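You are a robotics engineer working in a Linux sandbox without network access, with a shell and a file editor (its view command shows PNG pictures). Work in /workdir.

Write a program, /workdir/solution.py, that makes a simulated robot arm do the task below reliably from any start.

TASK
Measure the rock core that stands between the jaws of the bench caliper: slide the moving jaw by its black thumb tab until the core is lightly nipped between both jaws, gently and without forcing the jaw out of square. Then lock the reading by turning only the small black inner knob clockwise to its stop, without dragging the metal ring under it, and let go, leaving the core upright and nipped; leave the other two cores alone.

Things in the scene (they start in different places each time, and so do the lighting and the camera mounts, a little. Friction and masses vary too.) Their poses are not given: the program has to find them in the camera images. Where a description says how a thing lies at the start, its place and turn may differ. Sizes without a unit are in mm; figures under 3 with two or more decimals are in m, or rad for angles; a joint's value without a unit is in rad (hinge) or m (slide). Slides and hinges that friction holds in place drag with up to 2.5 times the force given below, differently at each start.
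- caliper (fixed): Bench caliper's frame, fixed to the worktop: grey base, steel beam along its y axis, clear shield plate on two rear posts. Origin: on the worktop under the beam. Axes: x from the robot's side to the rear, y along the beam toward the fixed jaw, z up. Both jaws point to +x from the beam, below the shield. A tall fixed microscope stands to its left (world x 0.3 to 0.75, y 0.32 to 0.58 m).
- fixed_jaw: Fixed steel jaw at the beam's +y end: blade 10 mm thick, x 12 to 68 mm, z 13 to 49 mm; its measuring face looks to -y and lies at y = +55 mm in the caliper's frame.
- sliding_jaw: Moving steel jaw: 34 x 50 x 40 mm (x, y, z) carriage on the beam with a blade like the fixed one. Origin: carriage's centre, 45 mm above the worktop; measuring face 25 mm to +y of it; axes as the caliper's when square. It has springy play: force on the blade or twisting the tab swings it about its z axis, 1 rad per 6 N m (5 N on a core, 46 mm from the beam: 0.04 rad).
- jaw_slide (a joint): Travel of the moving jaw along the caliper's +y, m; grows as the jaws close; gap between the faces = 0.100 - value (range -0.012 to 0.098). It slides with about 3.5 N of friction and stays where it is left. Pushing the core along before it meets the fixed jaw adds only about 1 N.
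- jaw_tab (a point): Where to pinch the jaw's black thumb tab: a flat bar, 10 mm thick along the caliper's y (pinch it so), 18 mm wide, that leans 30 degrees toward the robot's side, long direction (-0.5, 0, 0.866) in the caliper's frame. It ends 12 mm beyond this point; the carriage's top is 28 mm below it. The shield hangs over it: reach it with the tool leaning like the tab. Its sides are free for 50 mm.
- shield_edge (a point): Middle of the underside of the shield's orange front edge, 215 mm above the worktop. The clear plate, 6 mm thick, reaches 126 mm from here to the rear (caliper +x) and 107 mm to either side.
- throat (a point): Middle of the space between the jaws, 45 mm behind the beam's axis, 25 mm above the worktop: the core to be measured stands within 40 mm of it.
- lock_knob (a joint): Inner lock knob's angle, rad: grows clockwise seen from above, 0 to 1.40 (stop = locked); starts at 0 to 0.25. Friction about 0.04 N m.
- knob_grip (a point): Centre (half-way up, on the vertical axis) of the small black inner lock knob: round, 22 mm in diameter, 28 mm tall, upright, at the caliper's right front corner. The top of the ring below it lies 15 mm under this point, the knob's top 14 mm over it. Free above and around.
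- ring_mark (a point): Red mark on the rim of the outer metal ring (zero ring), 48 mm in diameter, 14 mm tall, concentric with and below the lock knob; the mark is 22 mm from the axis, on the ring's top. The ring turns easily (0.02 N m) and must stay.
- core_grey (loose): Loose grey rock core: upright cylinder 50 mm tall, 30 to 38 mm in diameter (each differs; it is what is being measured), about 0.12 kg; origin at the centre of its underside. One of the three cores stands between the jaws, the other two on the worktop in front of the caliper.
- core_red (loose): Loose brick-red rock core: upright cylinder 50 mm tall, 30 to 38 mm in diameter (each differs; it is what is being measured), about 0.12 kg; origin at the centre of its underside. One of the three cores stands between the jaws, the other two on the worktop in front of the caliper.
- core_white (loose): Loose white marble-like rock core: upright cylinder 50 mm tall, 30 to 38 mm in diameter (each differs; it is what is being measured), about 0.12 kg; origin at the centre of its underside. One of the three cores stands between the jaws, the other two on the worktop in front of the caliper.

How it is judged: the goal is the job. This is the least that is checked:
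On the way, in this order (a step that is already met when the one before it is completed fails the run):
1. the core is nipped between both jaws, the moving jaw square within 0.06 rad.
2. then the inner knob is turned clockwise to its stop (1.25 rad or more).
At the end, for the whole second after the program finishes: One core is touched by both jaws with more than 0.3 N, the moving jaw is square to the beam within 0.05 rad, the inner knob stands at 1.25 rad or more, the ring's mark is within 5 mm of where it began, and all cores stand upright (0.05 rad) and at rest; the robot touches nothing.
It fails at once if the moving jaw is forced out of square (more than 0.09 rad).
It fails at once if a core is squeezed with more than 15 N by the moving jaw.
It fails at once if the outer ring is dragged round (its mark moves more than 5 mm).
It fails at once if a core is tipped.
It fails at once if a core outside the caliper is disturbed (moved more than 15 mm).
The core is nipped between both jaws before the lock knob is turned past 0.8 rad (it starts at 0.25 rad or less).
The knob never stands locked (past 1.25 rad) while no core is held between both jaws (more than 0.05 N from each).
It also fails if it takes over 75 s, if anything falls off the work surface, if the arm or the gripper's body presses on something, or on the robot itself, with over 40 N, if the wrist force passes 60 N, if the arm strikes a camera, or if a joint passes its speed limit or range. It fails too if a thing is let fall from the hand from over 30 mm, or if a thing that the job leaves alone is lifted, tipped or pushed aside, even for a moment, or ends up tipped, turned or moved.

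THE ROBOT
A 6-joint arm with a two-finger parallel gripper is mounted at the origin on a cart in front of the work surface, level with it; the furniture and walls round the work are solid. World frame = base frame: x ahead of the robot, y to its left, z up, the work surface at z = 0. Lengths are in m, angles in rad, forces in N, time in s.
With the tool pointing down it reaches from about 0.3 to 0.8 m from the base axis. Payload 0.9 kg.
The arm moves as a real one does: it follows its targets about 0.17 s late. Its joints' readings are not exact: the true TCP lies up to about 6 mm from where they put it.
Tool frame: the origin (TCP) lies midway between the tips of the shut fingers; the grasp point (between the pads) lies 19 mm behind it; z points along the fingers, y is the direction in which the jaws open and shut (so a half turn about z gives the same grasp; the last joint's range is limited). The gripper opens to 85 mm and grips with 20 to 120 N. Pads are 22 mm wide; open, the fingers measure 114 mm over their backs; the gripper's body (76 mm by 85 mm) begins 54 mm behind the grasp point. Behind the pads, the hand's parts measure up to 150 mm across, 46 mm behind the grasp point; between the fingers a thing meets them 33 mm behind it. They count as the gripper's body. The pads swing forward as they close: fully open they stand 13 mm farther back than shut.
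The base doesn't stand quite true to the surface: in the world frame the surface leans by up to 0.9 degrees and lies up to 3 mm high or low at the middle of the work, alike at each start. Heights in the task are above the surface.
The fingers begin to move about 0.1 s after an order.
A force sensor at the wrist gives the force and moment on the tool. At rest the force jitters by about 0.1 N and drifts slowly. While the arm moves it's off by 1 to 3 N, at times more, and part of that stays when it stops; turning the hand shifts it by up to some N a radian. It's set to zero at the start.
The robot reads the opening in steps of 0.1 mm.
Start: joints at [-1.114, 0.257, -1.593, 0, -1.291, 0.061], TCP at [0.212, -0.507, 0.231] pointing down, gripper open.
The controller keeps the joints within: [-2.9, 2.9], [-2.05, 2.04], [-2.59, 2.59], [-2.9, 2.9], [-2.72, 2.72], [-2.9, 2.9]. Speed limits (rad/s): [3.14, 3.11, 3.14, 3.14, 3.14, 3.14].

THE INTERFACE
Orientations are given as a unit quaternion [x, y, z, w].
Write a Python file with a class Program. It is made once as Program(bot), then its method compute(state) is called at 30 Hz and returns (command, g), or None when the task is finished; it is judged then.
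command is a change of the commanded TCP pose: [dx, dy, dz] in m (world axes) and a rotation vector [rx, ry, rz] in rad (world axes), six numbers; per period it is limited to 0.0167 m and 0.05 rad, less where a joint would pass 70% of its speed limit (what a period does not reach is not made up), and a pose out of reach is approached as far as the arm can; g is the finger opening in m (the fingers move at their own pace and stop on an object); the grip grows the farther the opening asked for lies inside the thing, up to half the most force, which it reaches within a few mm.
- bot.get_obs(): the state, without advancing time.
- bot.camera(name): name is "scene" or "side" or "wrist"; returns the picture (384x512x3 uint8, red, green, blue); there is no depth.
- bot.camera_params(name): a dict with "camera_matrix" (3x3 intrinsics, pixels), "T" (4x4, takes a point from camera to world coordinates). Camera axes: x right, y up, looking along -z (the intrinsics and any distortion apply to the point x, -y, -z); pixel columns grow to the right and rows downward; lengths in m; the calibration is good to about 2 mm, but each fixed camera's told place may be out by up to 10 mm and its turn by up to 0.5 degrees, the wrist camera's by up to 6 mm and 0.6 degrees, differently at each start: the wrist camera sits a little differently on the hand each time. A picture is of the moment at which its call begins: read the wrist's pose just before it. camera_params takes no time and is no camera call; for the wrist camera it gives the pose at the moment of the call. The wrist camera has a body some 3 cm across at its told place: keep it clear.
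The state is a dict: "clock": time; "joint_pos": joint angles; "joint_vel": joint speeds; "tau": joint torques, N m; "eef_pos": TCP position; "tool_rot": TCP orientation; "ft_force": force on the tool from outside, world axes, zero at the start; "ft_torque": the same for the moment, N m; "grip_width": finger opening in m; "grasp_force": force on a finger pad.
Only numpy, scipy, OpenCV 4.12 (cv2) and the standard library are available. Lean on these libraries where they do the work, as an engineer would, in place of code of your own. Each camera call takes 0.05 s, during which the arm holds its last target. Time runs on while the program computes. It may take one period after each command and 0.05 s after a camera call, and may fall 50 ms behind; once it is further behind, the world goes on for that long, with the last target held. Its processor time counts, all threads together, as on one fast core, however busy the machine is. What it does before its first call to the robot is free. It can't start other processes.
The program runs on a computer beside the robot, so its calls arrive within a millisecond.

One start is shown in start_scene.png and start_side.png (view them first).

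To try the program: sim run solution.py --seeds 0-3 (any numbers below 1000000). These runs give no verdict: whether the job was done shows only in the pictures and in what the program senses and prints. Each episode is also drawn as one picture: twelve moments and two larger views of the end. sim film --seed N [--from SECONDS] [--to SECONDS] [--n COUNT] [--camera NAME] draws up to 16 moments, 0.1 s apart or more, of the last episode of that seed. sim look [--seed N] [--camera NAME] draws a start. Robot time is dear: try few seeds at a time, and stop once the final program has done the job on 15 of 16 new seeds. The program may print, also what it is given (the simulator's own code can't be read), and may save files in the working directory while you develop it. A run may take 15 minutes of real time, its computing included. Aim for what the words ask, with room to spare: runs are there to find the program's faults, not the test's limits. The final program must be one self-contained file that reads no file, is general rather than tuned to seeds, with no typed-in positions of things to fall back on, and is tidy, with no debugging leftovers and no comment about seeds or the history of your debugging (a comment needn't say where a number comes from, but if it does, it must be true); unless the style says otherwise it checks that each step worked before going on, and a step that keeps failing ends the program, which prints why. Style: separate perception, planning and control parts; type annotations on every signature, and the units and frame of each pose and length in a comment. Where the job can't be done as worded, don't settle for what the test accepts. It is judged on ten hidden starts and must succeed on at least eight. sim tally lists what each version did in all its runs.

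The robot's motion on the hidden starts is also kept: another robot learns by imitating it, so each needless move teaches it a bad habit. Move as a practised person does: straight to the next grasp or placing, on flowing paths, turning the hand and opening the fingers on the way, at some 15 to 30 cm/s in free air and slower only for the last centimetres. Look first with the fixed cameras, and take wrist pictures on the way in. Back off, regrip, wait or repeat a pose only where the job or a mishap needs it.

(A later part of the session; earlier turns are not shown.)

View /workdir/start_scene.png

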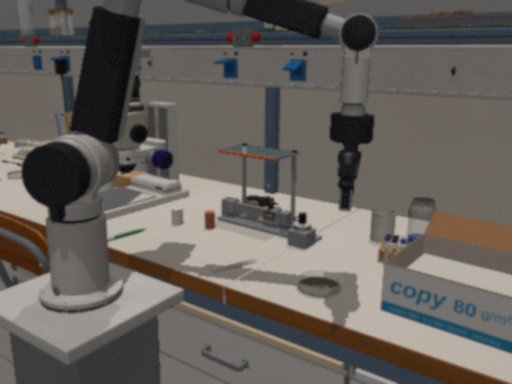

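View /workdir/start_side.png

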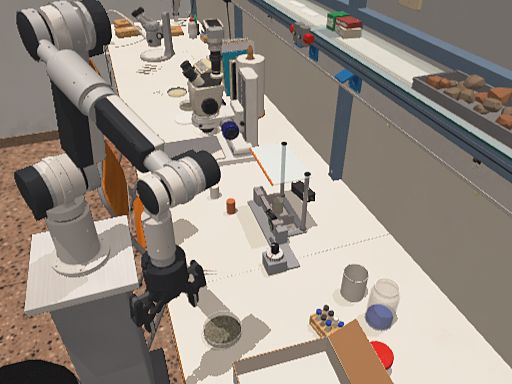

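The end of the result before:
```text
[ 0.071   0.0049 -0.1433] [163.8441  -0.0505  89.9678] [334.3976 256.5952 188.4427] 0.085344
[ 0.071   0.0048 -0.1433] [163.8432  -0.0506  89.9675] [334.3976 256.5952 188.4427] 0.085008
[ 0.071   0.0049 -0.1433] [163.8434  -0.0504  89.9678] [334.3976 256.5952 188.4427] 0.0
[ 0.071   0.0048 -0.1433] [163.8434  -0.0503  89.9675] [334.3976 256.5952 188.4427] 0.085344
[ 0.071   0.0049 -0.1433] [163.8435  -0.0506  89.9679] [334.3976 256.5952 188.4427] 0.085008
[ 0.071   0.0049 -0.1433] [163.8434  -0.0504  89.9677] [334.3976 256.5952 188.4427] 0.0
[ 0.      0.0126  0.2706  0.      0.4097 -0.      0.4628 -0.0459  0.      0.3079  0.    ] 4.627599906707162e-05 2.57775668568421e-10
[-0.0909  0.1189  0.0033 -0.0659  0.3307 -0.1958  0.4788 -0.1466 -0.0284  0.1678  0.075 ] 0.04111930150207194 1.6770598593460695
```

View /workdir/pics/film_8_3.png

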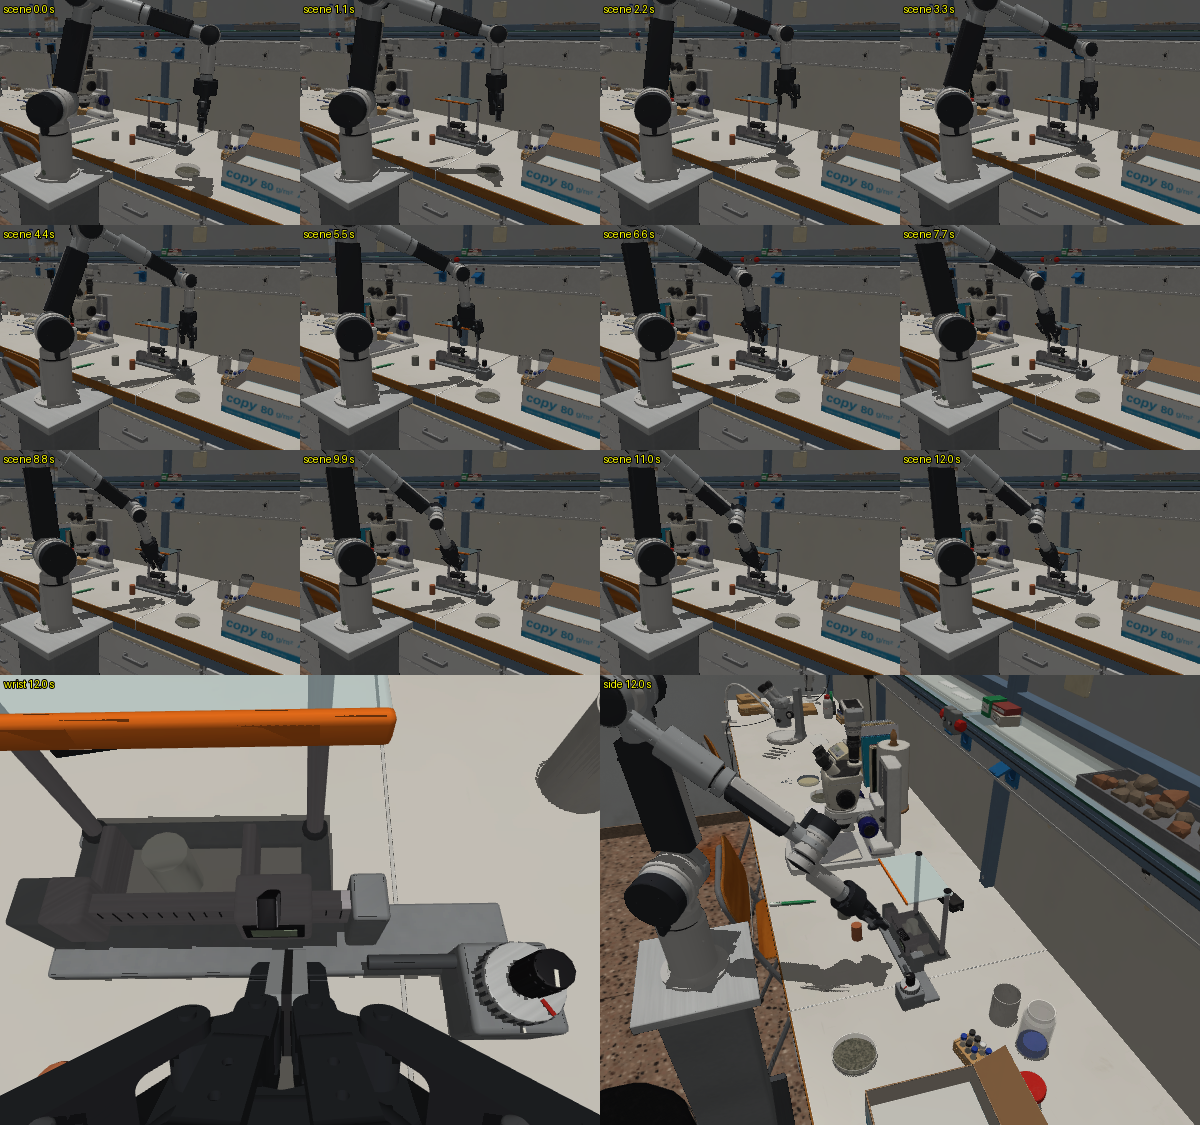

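```bash
cd /workdir; cat > z.py <<'E'
import pickle,cv2,numpy as np
rows=[]
def crop(im,c,r=48,s=5):
    x=im[c[1]-r:c[1]+r,c[0]-r:c[0]+r,::-1];x=(255*(x/255.)**.5).astype(np.uint8)
    x=cv2.resize(x,None,fx=s,fy=s,interpolation=cv2.INTER_CUBIC);return x
for k in (0,1):
    d=pickle.load(open(f'd2/s{k}.pkl','rb'));P=[p[2] for p in d['pics']]
    rows.append(np.hstack([crop(P[3],(115,68)),crop(P[4],(238,100)),crop(P[6],(238,190)),crop(P[5],(445,210))]))
    rows.append(np.hstack([crop(P[3],(308,120)),crop(P[2],(235,205)),crop(P[5],(205,275)),crop(P[5],(295,275))]))
cv2.imwrite('a.png',np.vstack(rows))
E
python3 z.py
```

View /workdir/a.png

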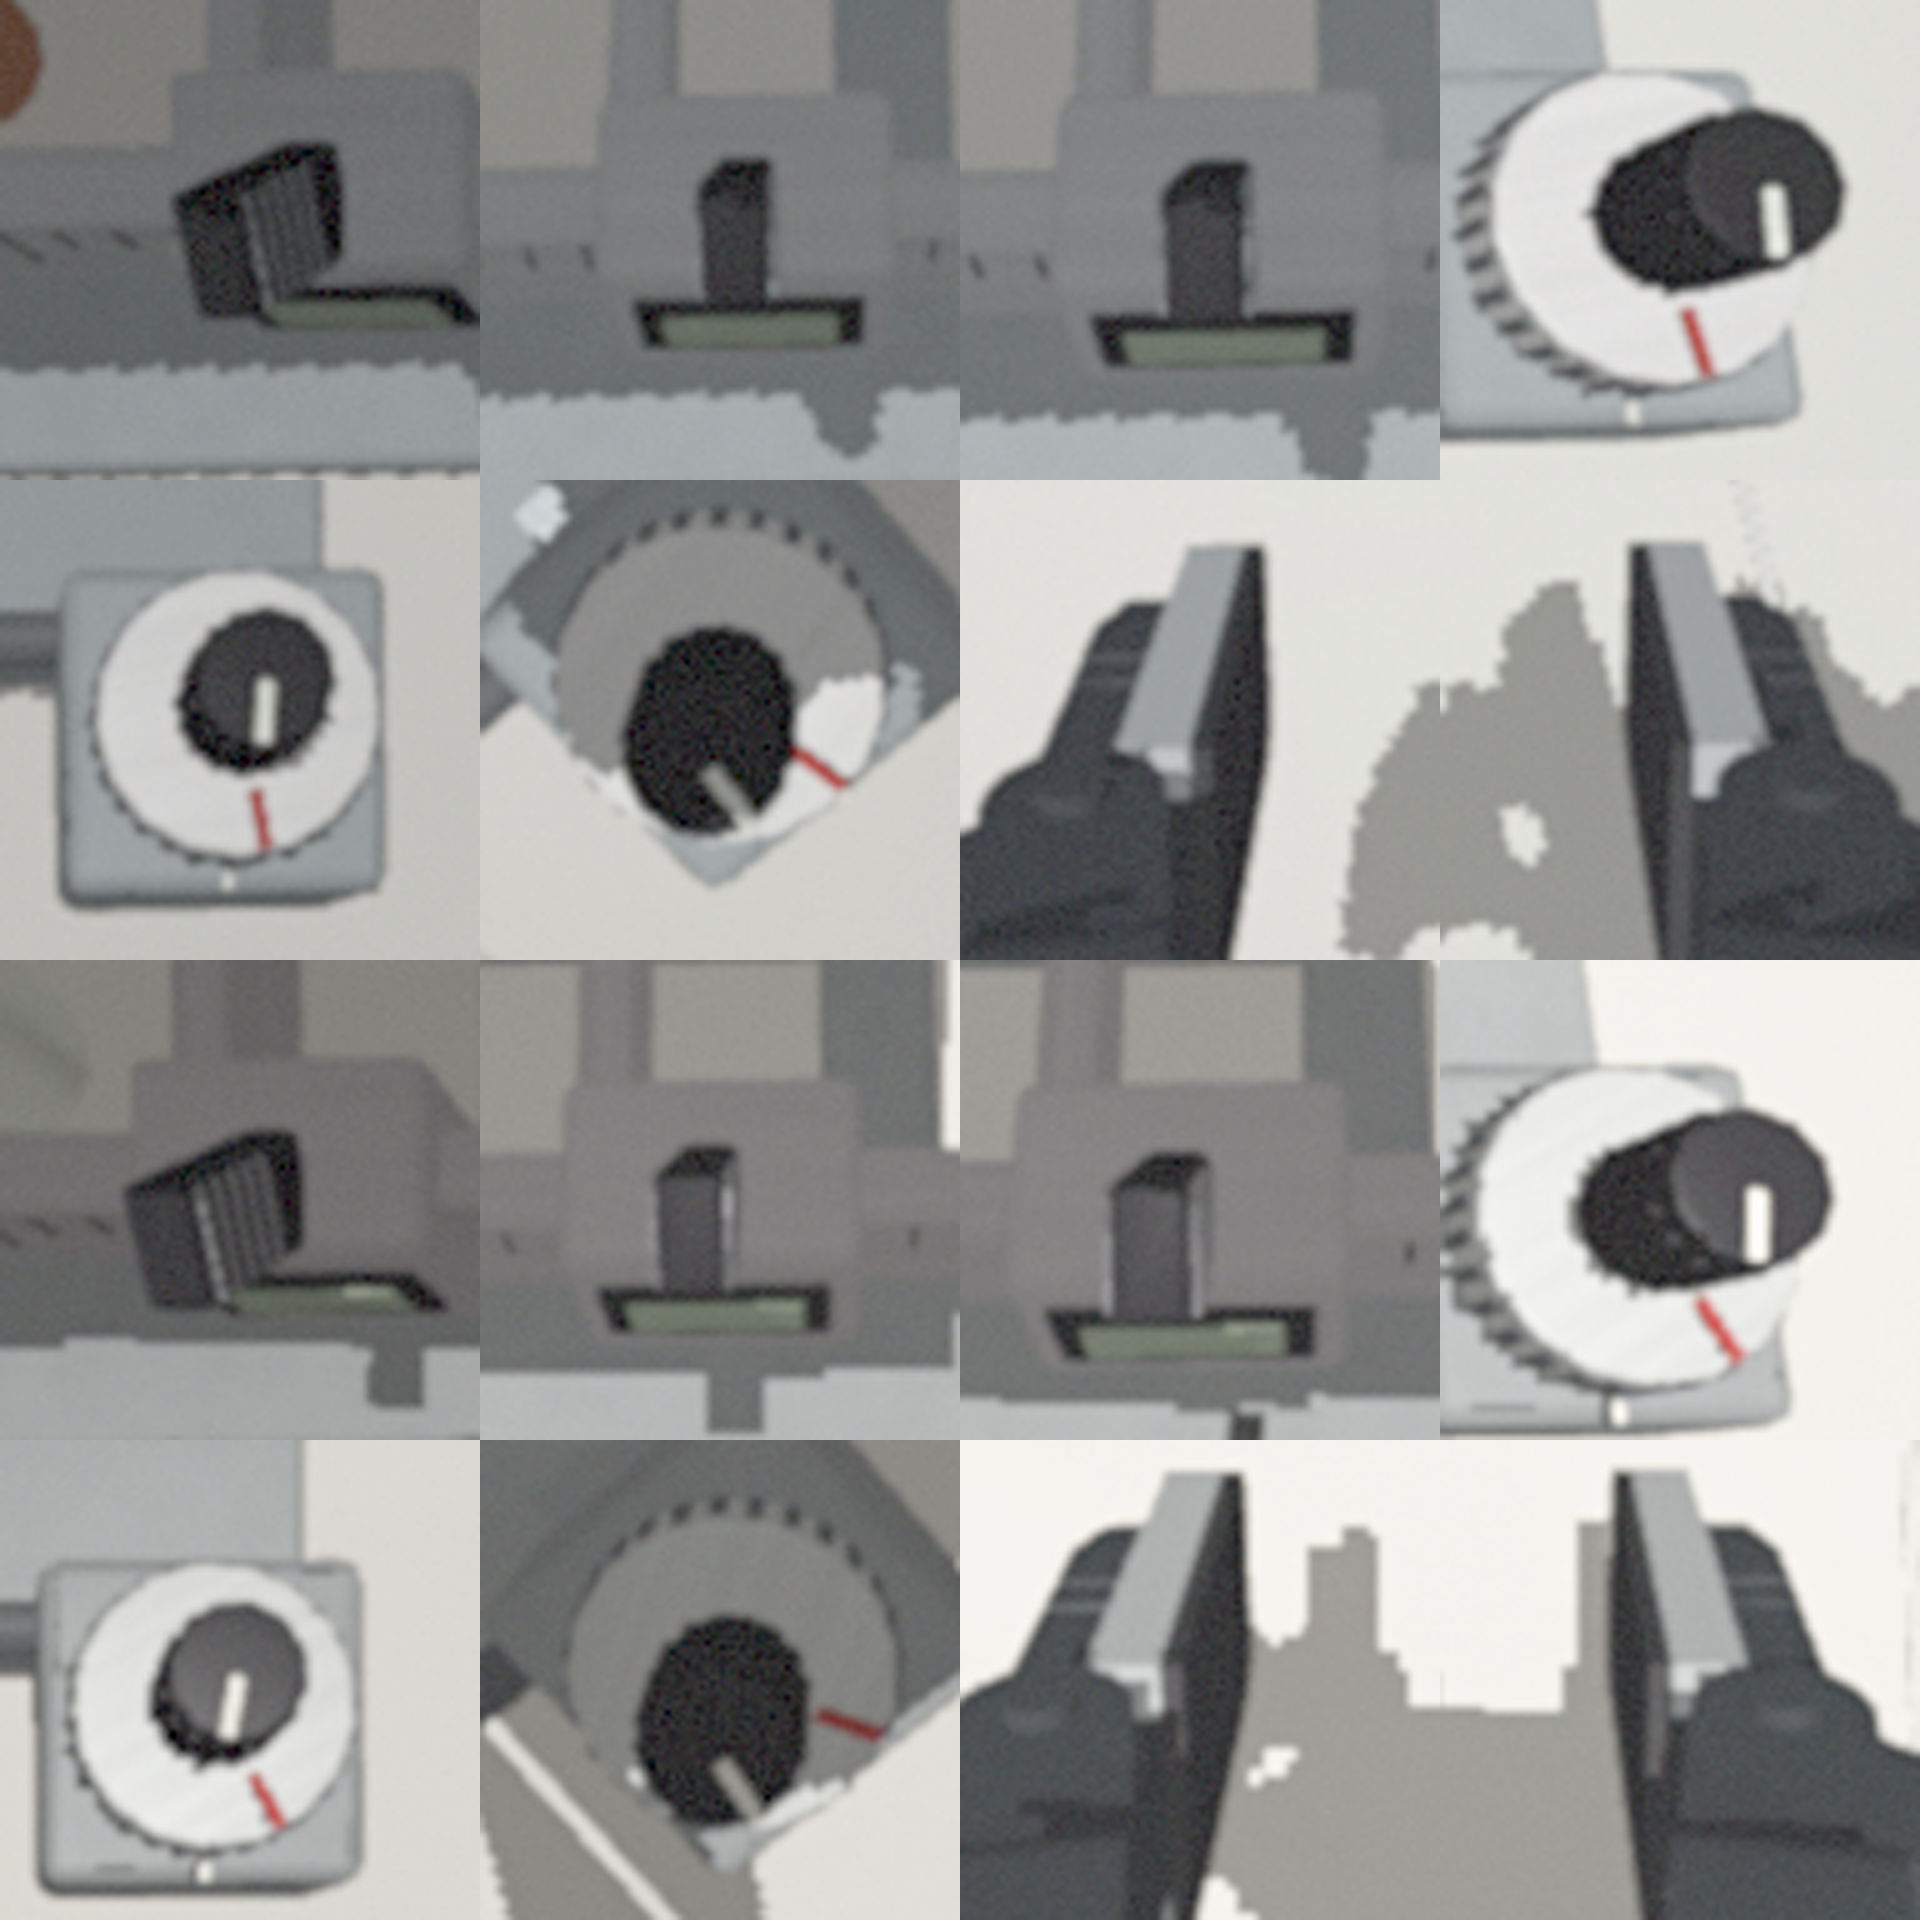

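```bash
cd /workdir; cat > geo.py <<'E'
import pickle,cv2,numpy as np,sys,glob
from scipy.spatial.transform import Rotation as Ro
from scipy.optimize import least_squares
from scipy.ndimage import map_coordinates
np.set_printoptions(precision=4,suppress=True,linewidth=170)
# frame: origin under the shield edge's middle
G0=dict(kx=-.029,ky=-.214,kz=.076,kr=.011,tx=.008,dx=.003,dz=.048,dw=.016,dh=.007,bx0=-.001,bx1=.006,bz0=.215,bz1=.222,by=.107,px=.011,pz=-.0005,pw=0.)
GS=dict(kx=.02,ky=.02,kz=.02,kr=.001,tx=.02,dx=.02,dz=.02,dw=.01,dh=.01,bx0=.0001,bx1=.005,bz0=.0001,bz1=.003,by=.002,px=.0005,pz=.001,pw=.0005)
def box(x,y,z): return np.array([[a,b,c] for a in x for b in y for c in z],float)
A=np.linspace(0,2*np.pi,32,endpoint=False)
def parts(g,ty,w):
    P={}
    P['knob']=np.vstack([np.c_[g['kx']+g['kr']*np.cos(A),g['ky']+g['kr']*np.sin(A),0*A+g['kz']+s] for s in(-.014,.014)])
    u=np.array([-.5,0,.866]);v=np.array([.866,0,.5]);c=np.array([g['tx'],ty,.093])
    P['tab']=np.array([c+b*v+[0,s,0]+u*(.012 if t else (-.028-b*.5)/.866) for b in(-.009,.009) for s in(-.005,.005) for t in(0,1)])
    P['disp']=box([g['dx']],[ty-g['dw'],ty+g['dw']],[g['dz']-g['dh'],g['dz']+g['dh']])
    P['bar']=box([g['bx0'],g['bx1']],[-g['by'],g['by']],[g['bz0'],g['bz1']])
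    z=np.sqrt(.0575**2-(w/2-.0057)**2)-.0572+g['pz']+.0005
    for n,s in(('padL',-1),('padR',1)): P[n]=box([-g['px'],g['px']],[s*(w/2+g['pw']),s*(w/2+.0065)],[z,z-.0375])
    return P
def project(v,x,P,tool):
    st,p,_=v;Rt=Ro.from_quat(st['tool_rot']).as_matrix();T=p['T']
    W=P@Rt.T+st['eef_pos'] if tool else P@Ro.from_euler('xyz',[x[4],x[5],x[3]]).as_matrix().T+x[:3]
    c=(W-T[:3,3]-Rt@x[7:10])@T[:3,:3]@Ro.from_rotvec(x[10:13]).as_matrix()*[1,-1,-1]
    if c[:,2].min()<.02: return None
    u=c@p['camera_matrix'].T;return u[:,:2]/u[:,2:]
def chans(im):
    f=im.astype(np.float32);g=np.log(f.mean(2)+25)
    return dict(knob=f.mean(2)/60,tab=g*2,disp=-g*2,bar=-(f[...,0]-f[...,2])/(f[...,0]+f[...,2]+20)*3,padL=g,padR=g)
def measure(v,x,g,rad):
    ch=chans(v[2]);out=[]
    for n,P in parts(g,x[6],v[0]['grip_width']).items():
        uv=project(v,x,P,n[:3]=='pad')
        if uv is None or (n[:3]=='pad' and v[0]['grip_width']<.02): continue
        h=cv2.convexHull(uv.astype(np.float32),returnPoints=False).ravel();S=[]
        for i,j in zip(h,np.roll(h,-1)):
            L=np.linalg.norm(uv[j]-uv[i]);m=max(1,int(L/(8 if n=='bar' and L>100 else 2)));d=(uv[j]-uv[i])/L;nr=np.array([d[1],-d[0]])
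            if n=='tab' and nr[1]>.5: continue
            if n[:3]=='pad' and not(nr[1]<-.9 or nr[0]*(1 if n=='padL' else -1)>.9 and max(P[i,2],P[j,2])>P[:,2].max()-1e-4 and min(P[i,2],P[j,2])>P[:,2].max()-1e-4): continue
            for t in (np.arange(m)+.5)/m: S.append([i,j,*(uv[i]+t*(uv[j]-uv[i])),*nr])
        S=np.array(S);S=S[(S[:,2]>12)&(S[:,2]<500)&(S[:,3]>12)&(S[:,3]<372)]
        if len(S)<10: continue
        c=cv2.GaussianBlur(ch[n],(0,0),.6);smp=lambda q:map_coordinates(c,[q[...,1],q[...,0]],order=1,mode='nearest')
        p,nr=S[:,2:4],S[:,4:]
        r=rad*(2 if n in('tab','disp','bar') else 1)
        sh=np.stack(np.meshgrid(*[np.arange(-r,r+1)]*2),-1).reshape(-1,1,2)
        sc=np.clip(smp(p+sh+1.5*nr)-smp(p+sh-1.5*nr),-.5,.7).mean(1)-1e-5*(sh**2).sum((1,2));p=p+sh[sc.argmax()]
        t=np.arange(-2.5,2.6,.1)[:,None,None];gr=smp(p+(t+.7)*nr)-smp(p+(t-.7)*nr);k=gr.argmax(0);ok=(gr.max(0)>.08)&(k>0)&(k<len(t)-1)
        if sc.max()>.25: out.append((n,S[ok,0].astype(int),S[ok,1].astype(int),(p+t[k,0]*nr)[ok]))
    return out
def res1(d,x,g):
    r=[]
    for v,M in zip(d['V'],d['M']):
        Ps=parts(g,x[6],v[0]['grip_width'])
        for n,i,j,q in M:
            uv=project(v,x,Ps[n],n[:3]=='pad');e=uv[j]-uv[i];e/=np.linalg.norm(e,axis=1)[:,None];w=q-uv[i]
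            r.append(w[:,0]*e[:,1]-w[:,1]*e[:,0])
    r.append((x-d['x0'])/[.02,.02,.004,.05,.005,.005,.02,.003,.003,.003,.005,.005,.005]*3)
    return np.concatenate(r)
def draw(d,x,g,name,extra=True):
    ims=[]
    for v,M in zip(d['V'],d['M']):
        im=cv2.resize((255*(v[2][...,::-1]/255)**.6).astype(np.uint8),None,fx=2,fy=2,interpolation=cv2.INTER_CUBIC)
        Ps=parts(g,x[6],v[0]['grip_width']);bx=g['tx']+g.get('ox',.016)
        Ps['fix']=box([bx+.012,bx+.068],[.055,.065],[.049]);Ps['car']=box([bx-.017,bx+.017],[x[6]-.025,x[6]+.025],[.065]);Ps['bl']=box([bx+.012,bx+.068],[x[6]+.015,x[6]+.025],[.049])
        for n,P in Ps.items():
            uv=project(v,x,P,n[:3]=='pad')
            if uv is not None: cv2.polylines(im,[cv2.convexHull(((uv*2+.5)*16).astype(np.int32))],True,(0,255,0),1,cv2.LINE_AA,4)
        ims.append(im)
    cv2.imwrite(name,np.vstack([np.hstack(ims[-4:-2]),np.hstack(ims[-2:])]))
if __name__=='__main__':
    D=[pickle.load(open(f,'rb')) for f in sorted(glob.glob('d2/*.pkl'))];K=list(G0);g=dict(G0)
    for d in D: d['V']=d['pics'][1:];d['x0']=np.r_[d['o'],d['a'],0,0,-.065,np.zeros(6)];d['x']=d['x0'].copy()
    for rad in (18,8,4,3,2):
        for d in D: d['M']=[measure(v,d['x'],g,rad) for v in d['V']]
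        def f(z):
            gg=dict(zip(K,z));return np.concatenate([res1(d,z[len(K)+13*i:][:13],gg) for i,d in enumerate(D)]+[[3*(gg[k]-G0[k])/GS[k] for k in K]])
        r=least_squares(f,np.concatenate([[g[k] for k in K]]+[d['x'] for d in D]),loss='cauchy' if rad<10 else 'soft_l1',x_scale=.001,max_nfev=25)
        g=dict(zip(K,r.x));print(np.median(abs(r.fun)),len(r.fun),{k:round(float(v),4) for k,v in g.items()})
        for i,d in enumerate(D): d['x']=r.x[len(K)+13*i:][:13];print(d['x']-d['x0']*(np.arange(13)!=6))
    draw(D[0],D[0]['x'],g,'a.png');draw(D[1],D[1]['x'],g,'b.png')
E
time python3 geo.py
```

View /workdir/a.png

```text
Traceback (most recent call last):
  File "/workdir/geo.py", line 78, in <module>
    r=least_squares(f,np.concatenate([[g[k] for k in K]]+[d['x'] for d in D]),loss='cauchy' if rad<10 else 'soft_l1',x_scale=.001,max_nfev=25)
  File "/workdir/geo.py", line 77, in f
    gg=dict(zip(K,z));return np.concatenate([res1(d,z[len(K)+13*i:][:13],gg) for i,d in enumerate(D)]+[[3*(gg[k]-G0[k])/GS[k] for k in K]])
                                             ~~~~^^^^^^^^^^^^^^^^^^^^^^^^^^^
  File "/workdir/geo.py", line 56, in res1
    uv=project(v,x,Ps[n],n[:3]=='pad');e=uv[j]-uv[i];e/=np.linalg.norm(e,axis=1)[:,None];w=q-uv[i]
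                                         ~~^^^
TypeError: 'NoneType' object is not subscriptable

real	0m4.289s
user	0m4.069s
sys	0m0.232s
```

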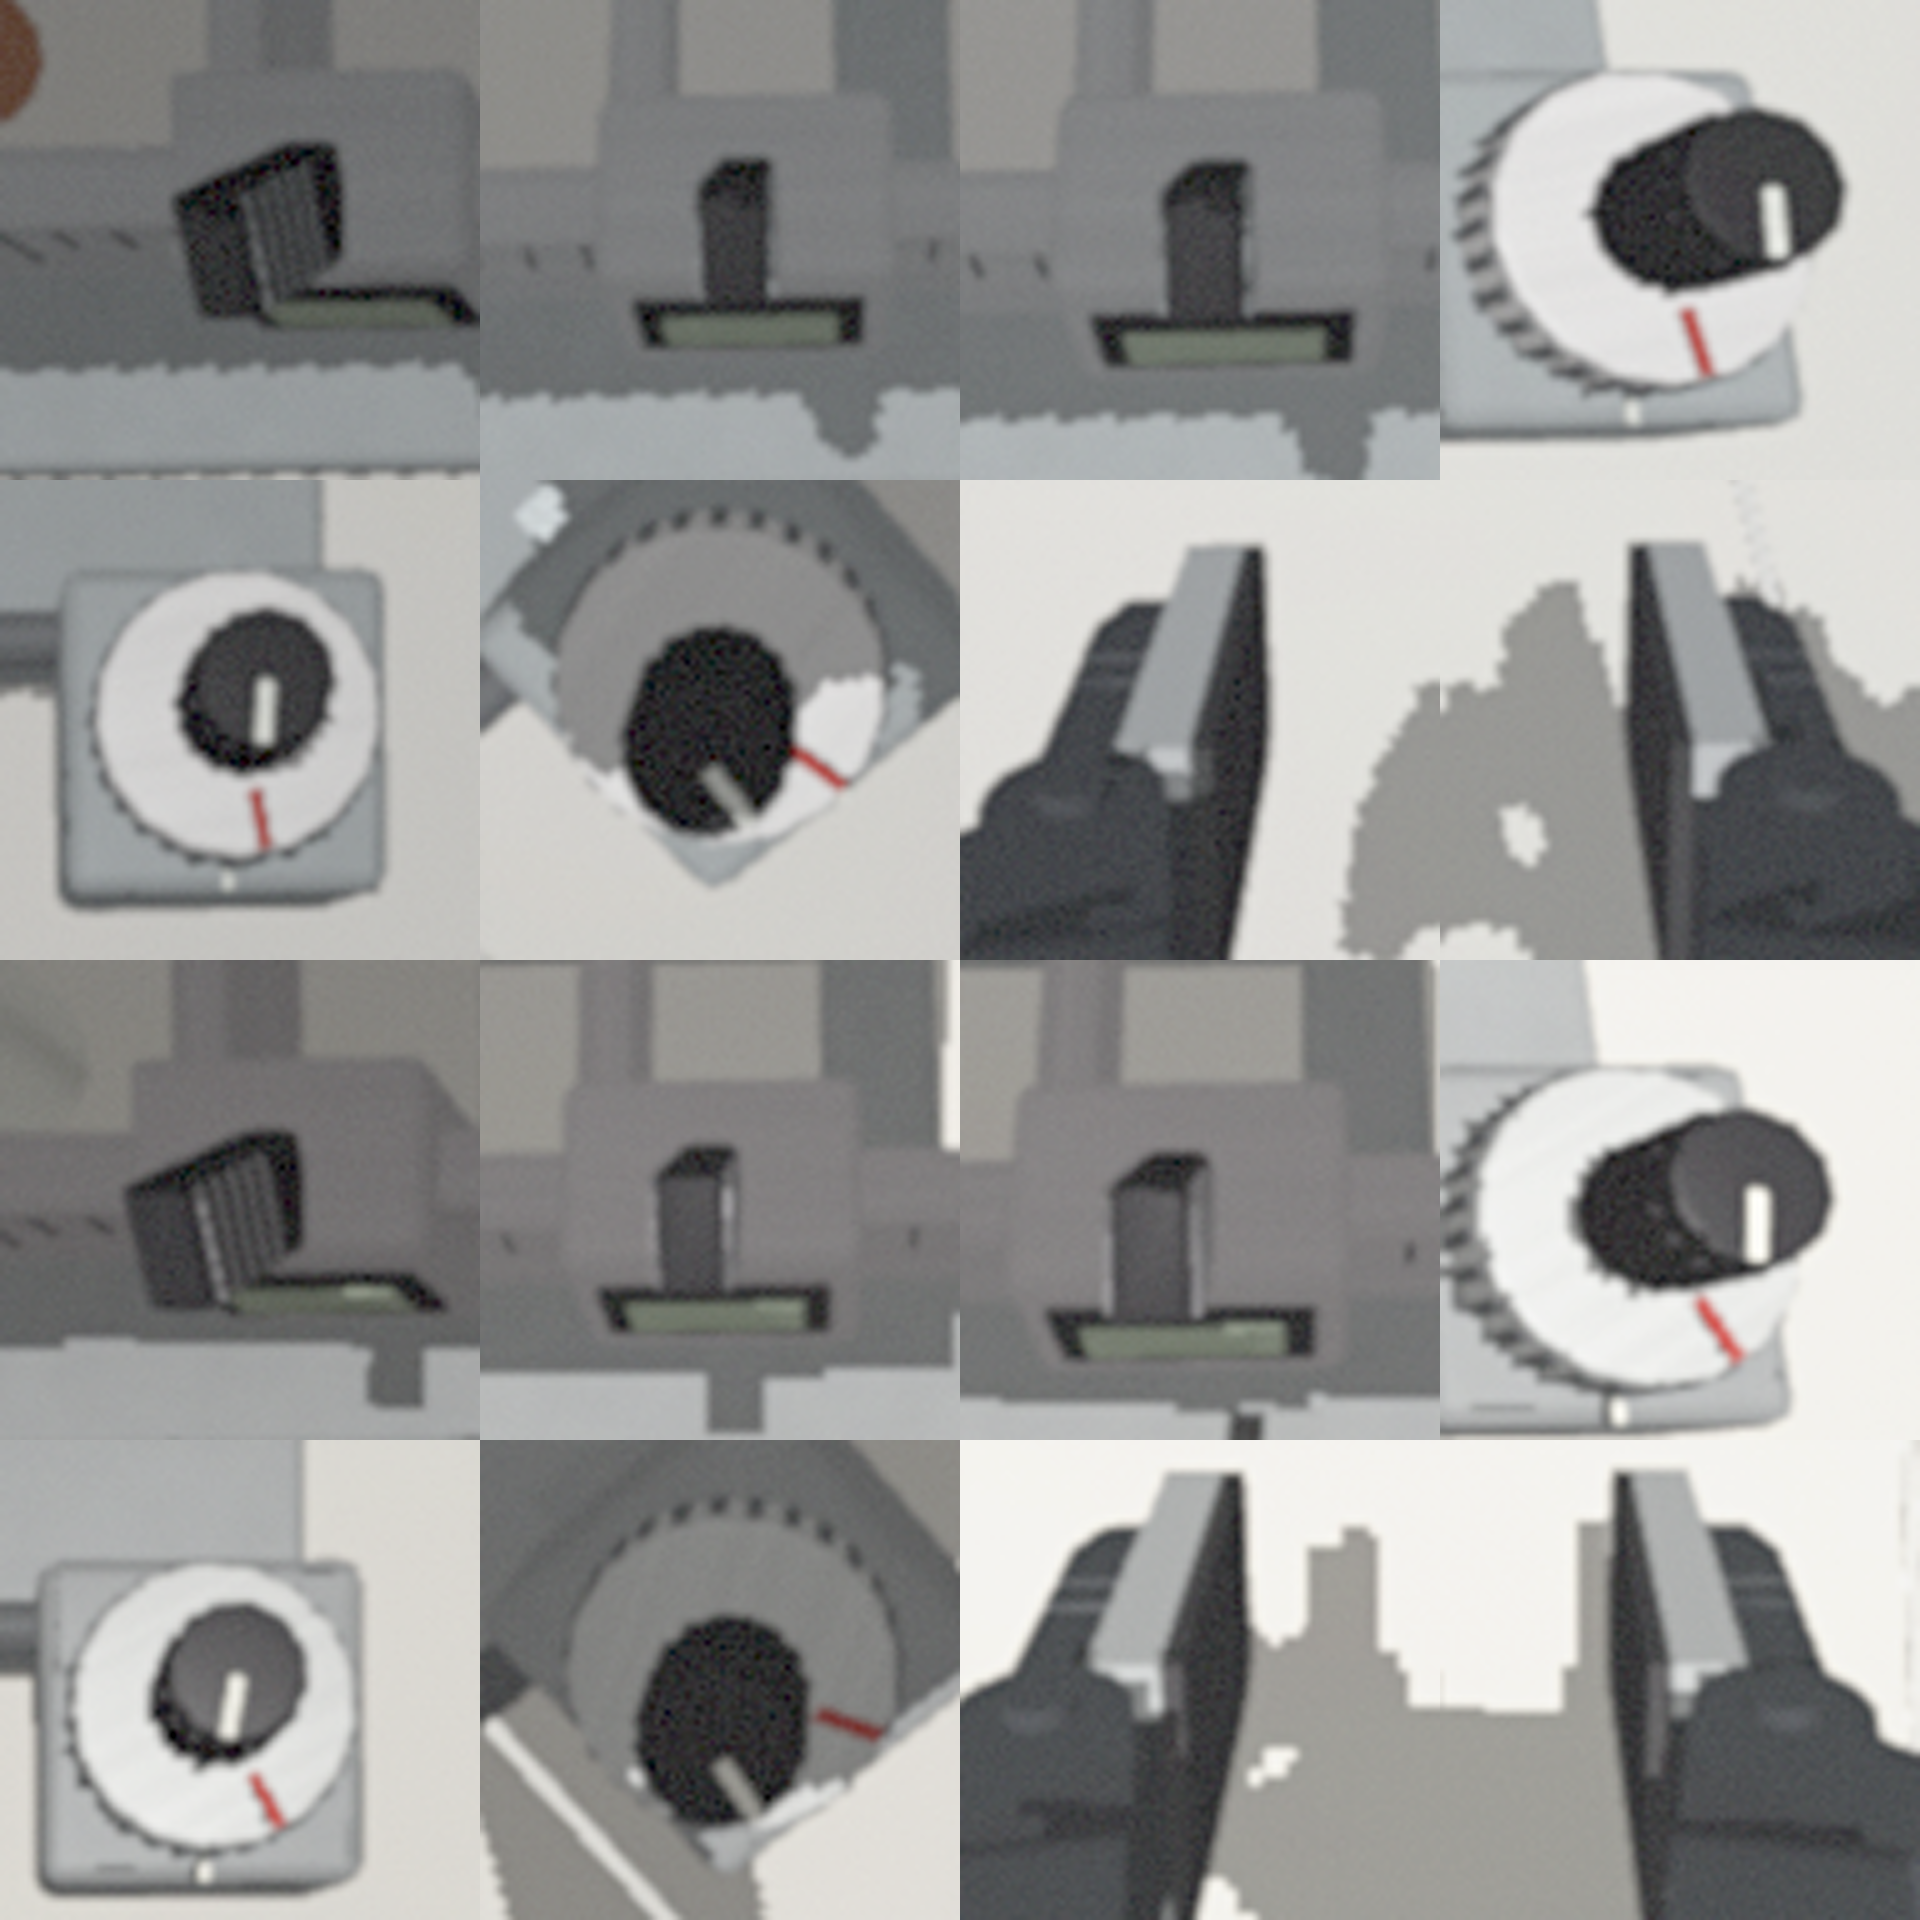

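```bash
cd /workdir; sed -i 's/    if c\[:,2\].min()<.02: return None/    c[:,2]=np.maximum(c[:,2],.01)/; s/        r=rad\*(2 if/        if n=="bar" and np.median(S[:,3])>100: continue\n        r=rad*(2 if/; s/S=np.array(S);S=S/S=np.array(S).reshape(-1,6);S=S/' geo.py; sed -i "s/d\['V'\]=d\['pics'\]\[1:\]/d['V']=d['pics'][1:]/; s/        if uv is None or (n/        if n=='bar' and uv[:,1].max()<12 or (n/" geo.py; time python3 geo.py
```

View /workdir/a.png

```text
0.5246038025588715 2052 {'kx': -0.0279, 'ky': -0.2117, 'kz': 0.0755, 'kr': 0.0108, 'tx': 0.004, 'dx': 0.0022, 'dz': 0.0622, 'dw': 0.0147, 'dh': 0.0048, 'bx0': -0.001, 'bx1': 0.0039, 'bz0': 0.215, 'bz1': 0.2221, 'by': 0.1018, 'px': 0.0107, 'pz': -0.0038, 'pw': 0.0004}
[ 0.0083  0.0045  0.0031  0.0025 -0.0004  0.0024 -0.0629  0.0043 -0.0015 -0.0002  0.0012  0.0022 -0.0094]
[-0.0012  0.0086  0.0027  0.0015 -0.0014 -0.0012 -0.0613  0.0007 -0.0002  0.0007  0.0007  0.0011 -0.0057]
0.3613099789813139 2225 {'kx': -0.0319, 'ky': -0.2167, 'kz': 0.0766, 'kr': 0.0108, 'tx': 0.0021, 'dx': 0.0064, 'dz': 0.0472, 'dw': 0.0157, 'dh': 0.0057, 'bx0': -0.001, 'bx1': 0.0026, 'bz0': 0.215, 'bz1': 0.2227, 'by': 0.1069, 'px': 0.0109, 'pz': -0.0031, 'pw': 0.0004}
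[ 0.0109  0.0098  0.0024  0.0161  0.0047 -0.0011 -0.0685  0.0048 -0.0016  0.0004 -0.0009  0.0012 -0.0103]
[ 0.0002  0.014   0.0013  0.0136  0.0009  0.0006 -0.0668  0.001  -0.0003  0.0013  0.0004 -0.0002 -0.0069]
0.34868095011295996 2258 {'kx': -0.032, 'ky': -0.2168, 'kz': 0.0767, 'kr': 0.0108, 'tx': 0.0021, 'dx': 0.0065, 'dz': 0.0467, 'dw': 0.0157, 'dh': 0.0057, 'bx0': -0.001, 'bx1': 0.0025, 'bz0': 0.215, 'bz1': 0.2228, 'by': 0.1069, 'px': 0.0109, 'pz': -0.0031, 'pw': 0.0004}
[ 0.0108  0.0099  0.0025  0.0166  0.005  -0.001  -0.0685  0.0049 -0.0017  0.0004 -0.0013  0.0008 -0.0102]
[ 0.0002  0.0139  0.0013  0.014   0.0005  0.0005 -0.0668  0.0011 -0.0005  0.0012  0.0007 -0.001  -0.0069]
0.33261741009362567 2259 {'kx': -0.032, 'ky': -0.2168, 'kz': 0.0766, 'kr': 0.0108, 'tx': 0.002, 'dx': 0.0063, 'dz': 0.0472, 'dw': 0.0157, 'dh': 0.0057, 'bx0': -0.001, 'bx1': 0.0025, 'bz0': 0.215, 'bz1': 0.2228, 'by': 0.1069, 'px': 0.0109, 'pz': -0.0031, 'pw': 0.0004}
[ 0.0109  0.0098  0.0025  0.0165  0.0046 -0.0014 -0.0685  0.0049 -0.0017  0.0004 -0.0013  0.0008 -0.0101]
[ 0.0003  0.0139  0.0013  0.0136  0.0009  0.0003 -0.0668  0.0011 -0.0004  0.0012  0.0004 -0.0004 -0.0072]
0.32475484370349683 2239 {'kx': -0.032, 'ky': -0.2168, 'kz': 0.0766, 'kr': 0.0109, 'tx': 0.0022, 'dx': 0.0063, 'dz': 0.0473, 'dw': 0.0157, 'dh': 0.0057, 'bx0': -0.001, 'bx1': 0.0025, 'bz0': 0.215, 'bz1': 0.2228, 'by': 0.1069, 'px': 0.0109, 'pz': -0.003, 'pw': 0.0004}
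[ 0.0109  0.01    0.0025  0.0166  0.0058 -0.0012 -0.0685  0.0049 -0.0015  0.0004 -0.0009  0.0019 -0.0103]
[ 0.0002  0.0139  0.0013  0.0138  0.0009  0.0006 -0.0668  0.0011 -0.0004  0.0012  0.0007 -0.0003 -0.007 ]

real	0m25.317s
user	0m38.031s
sys	0m0.252s
```

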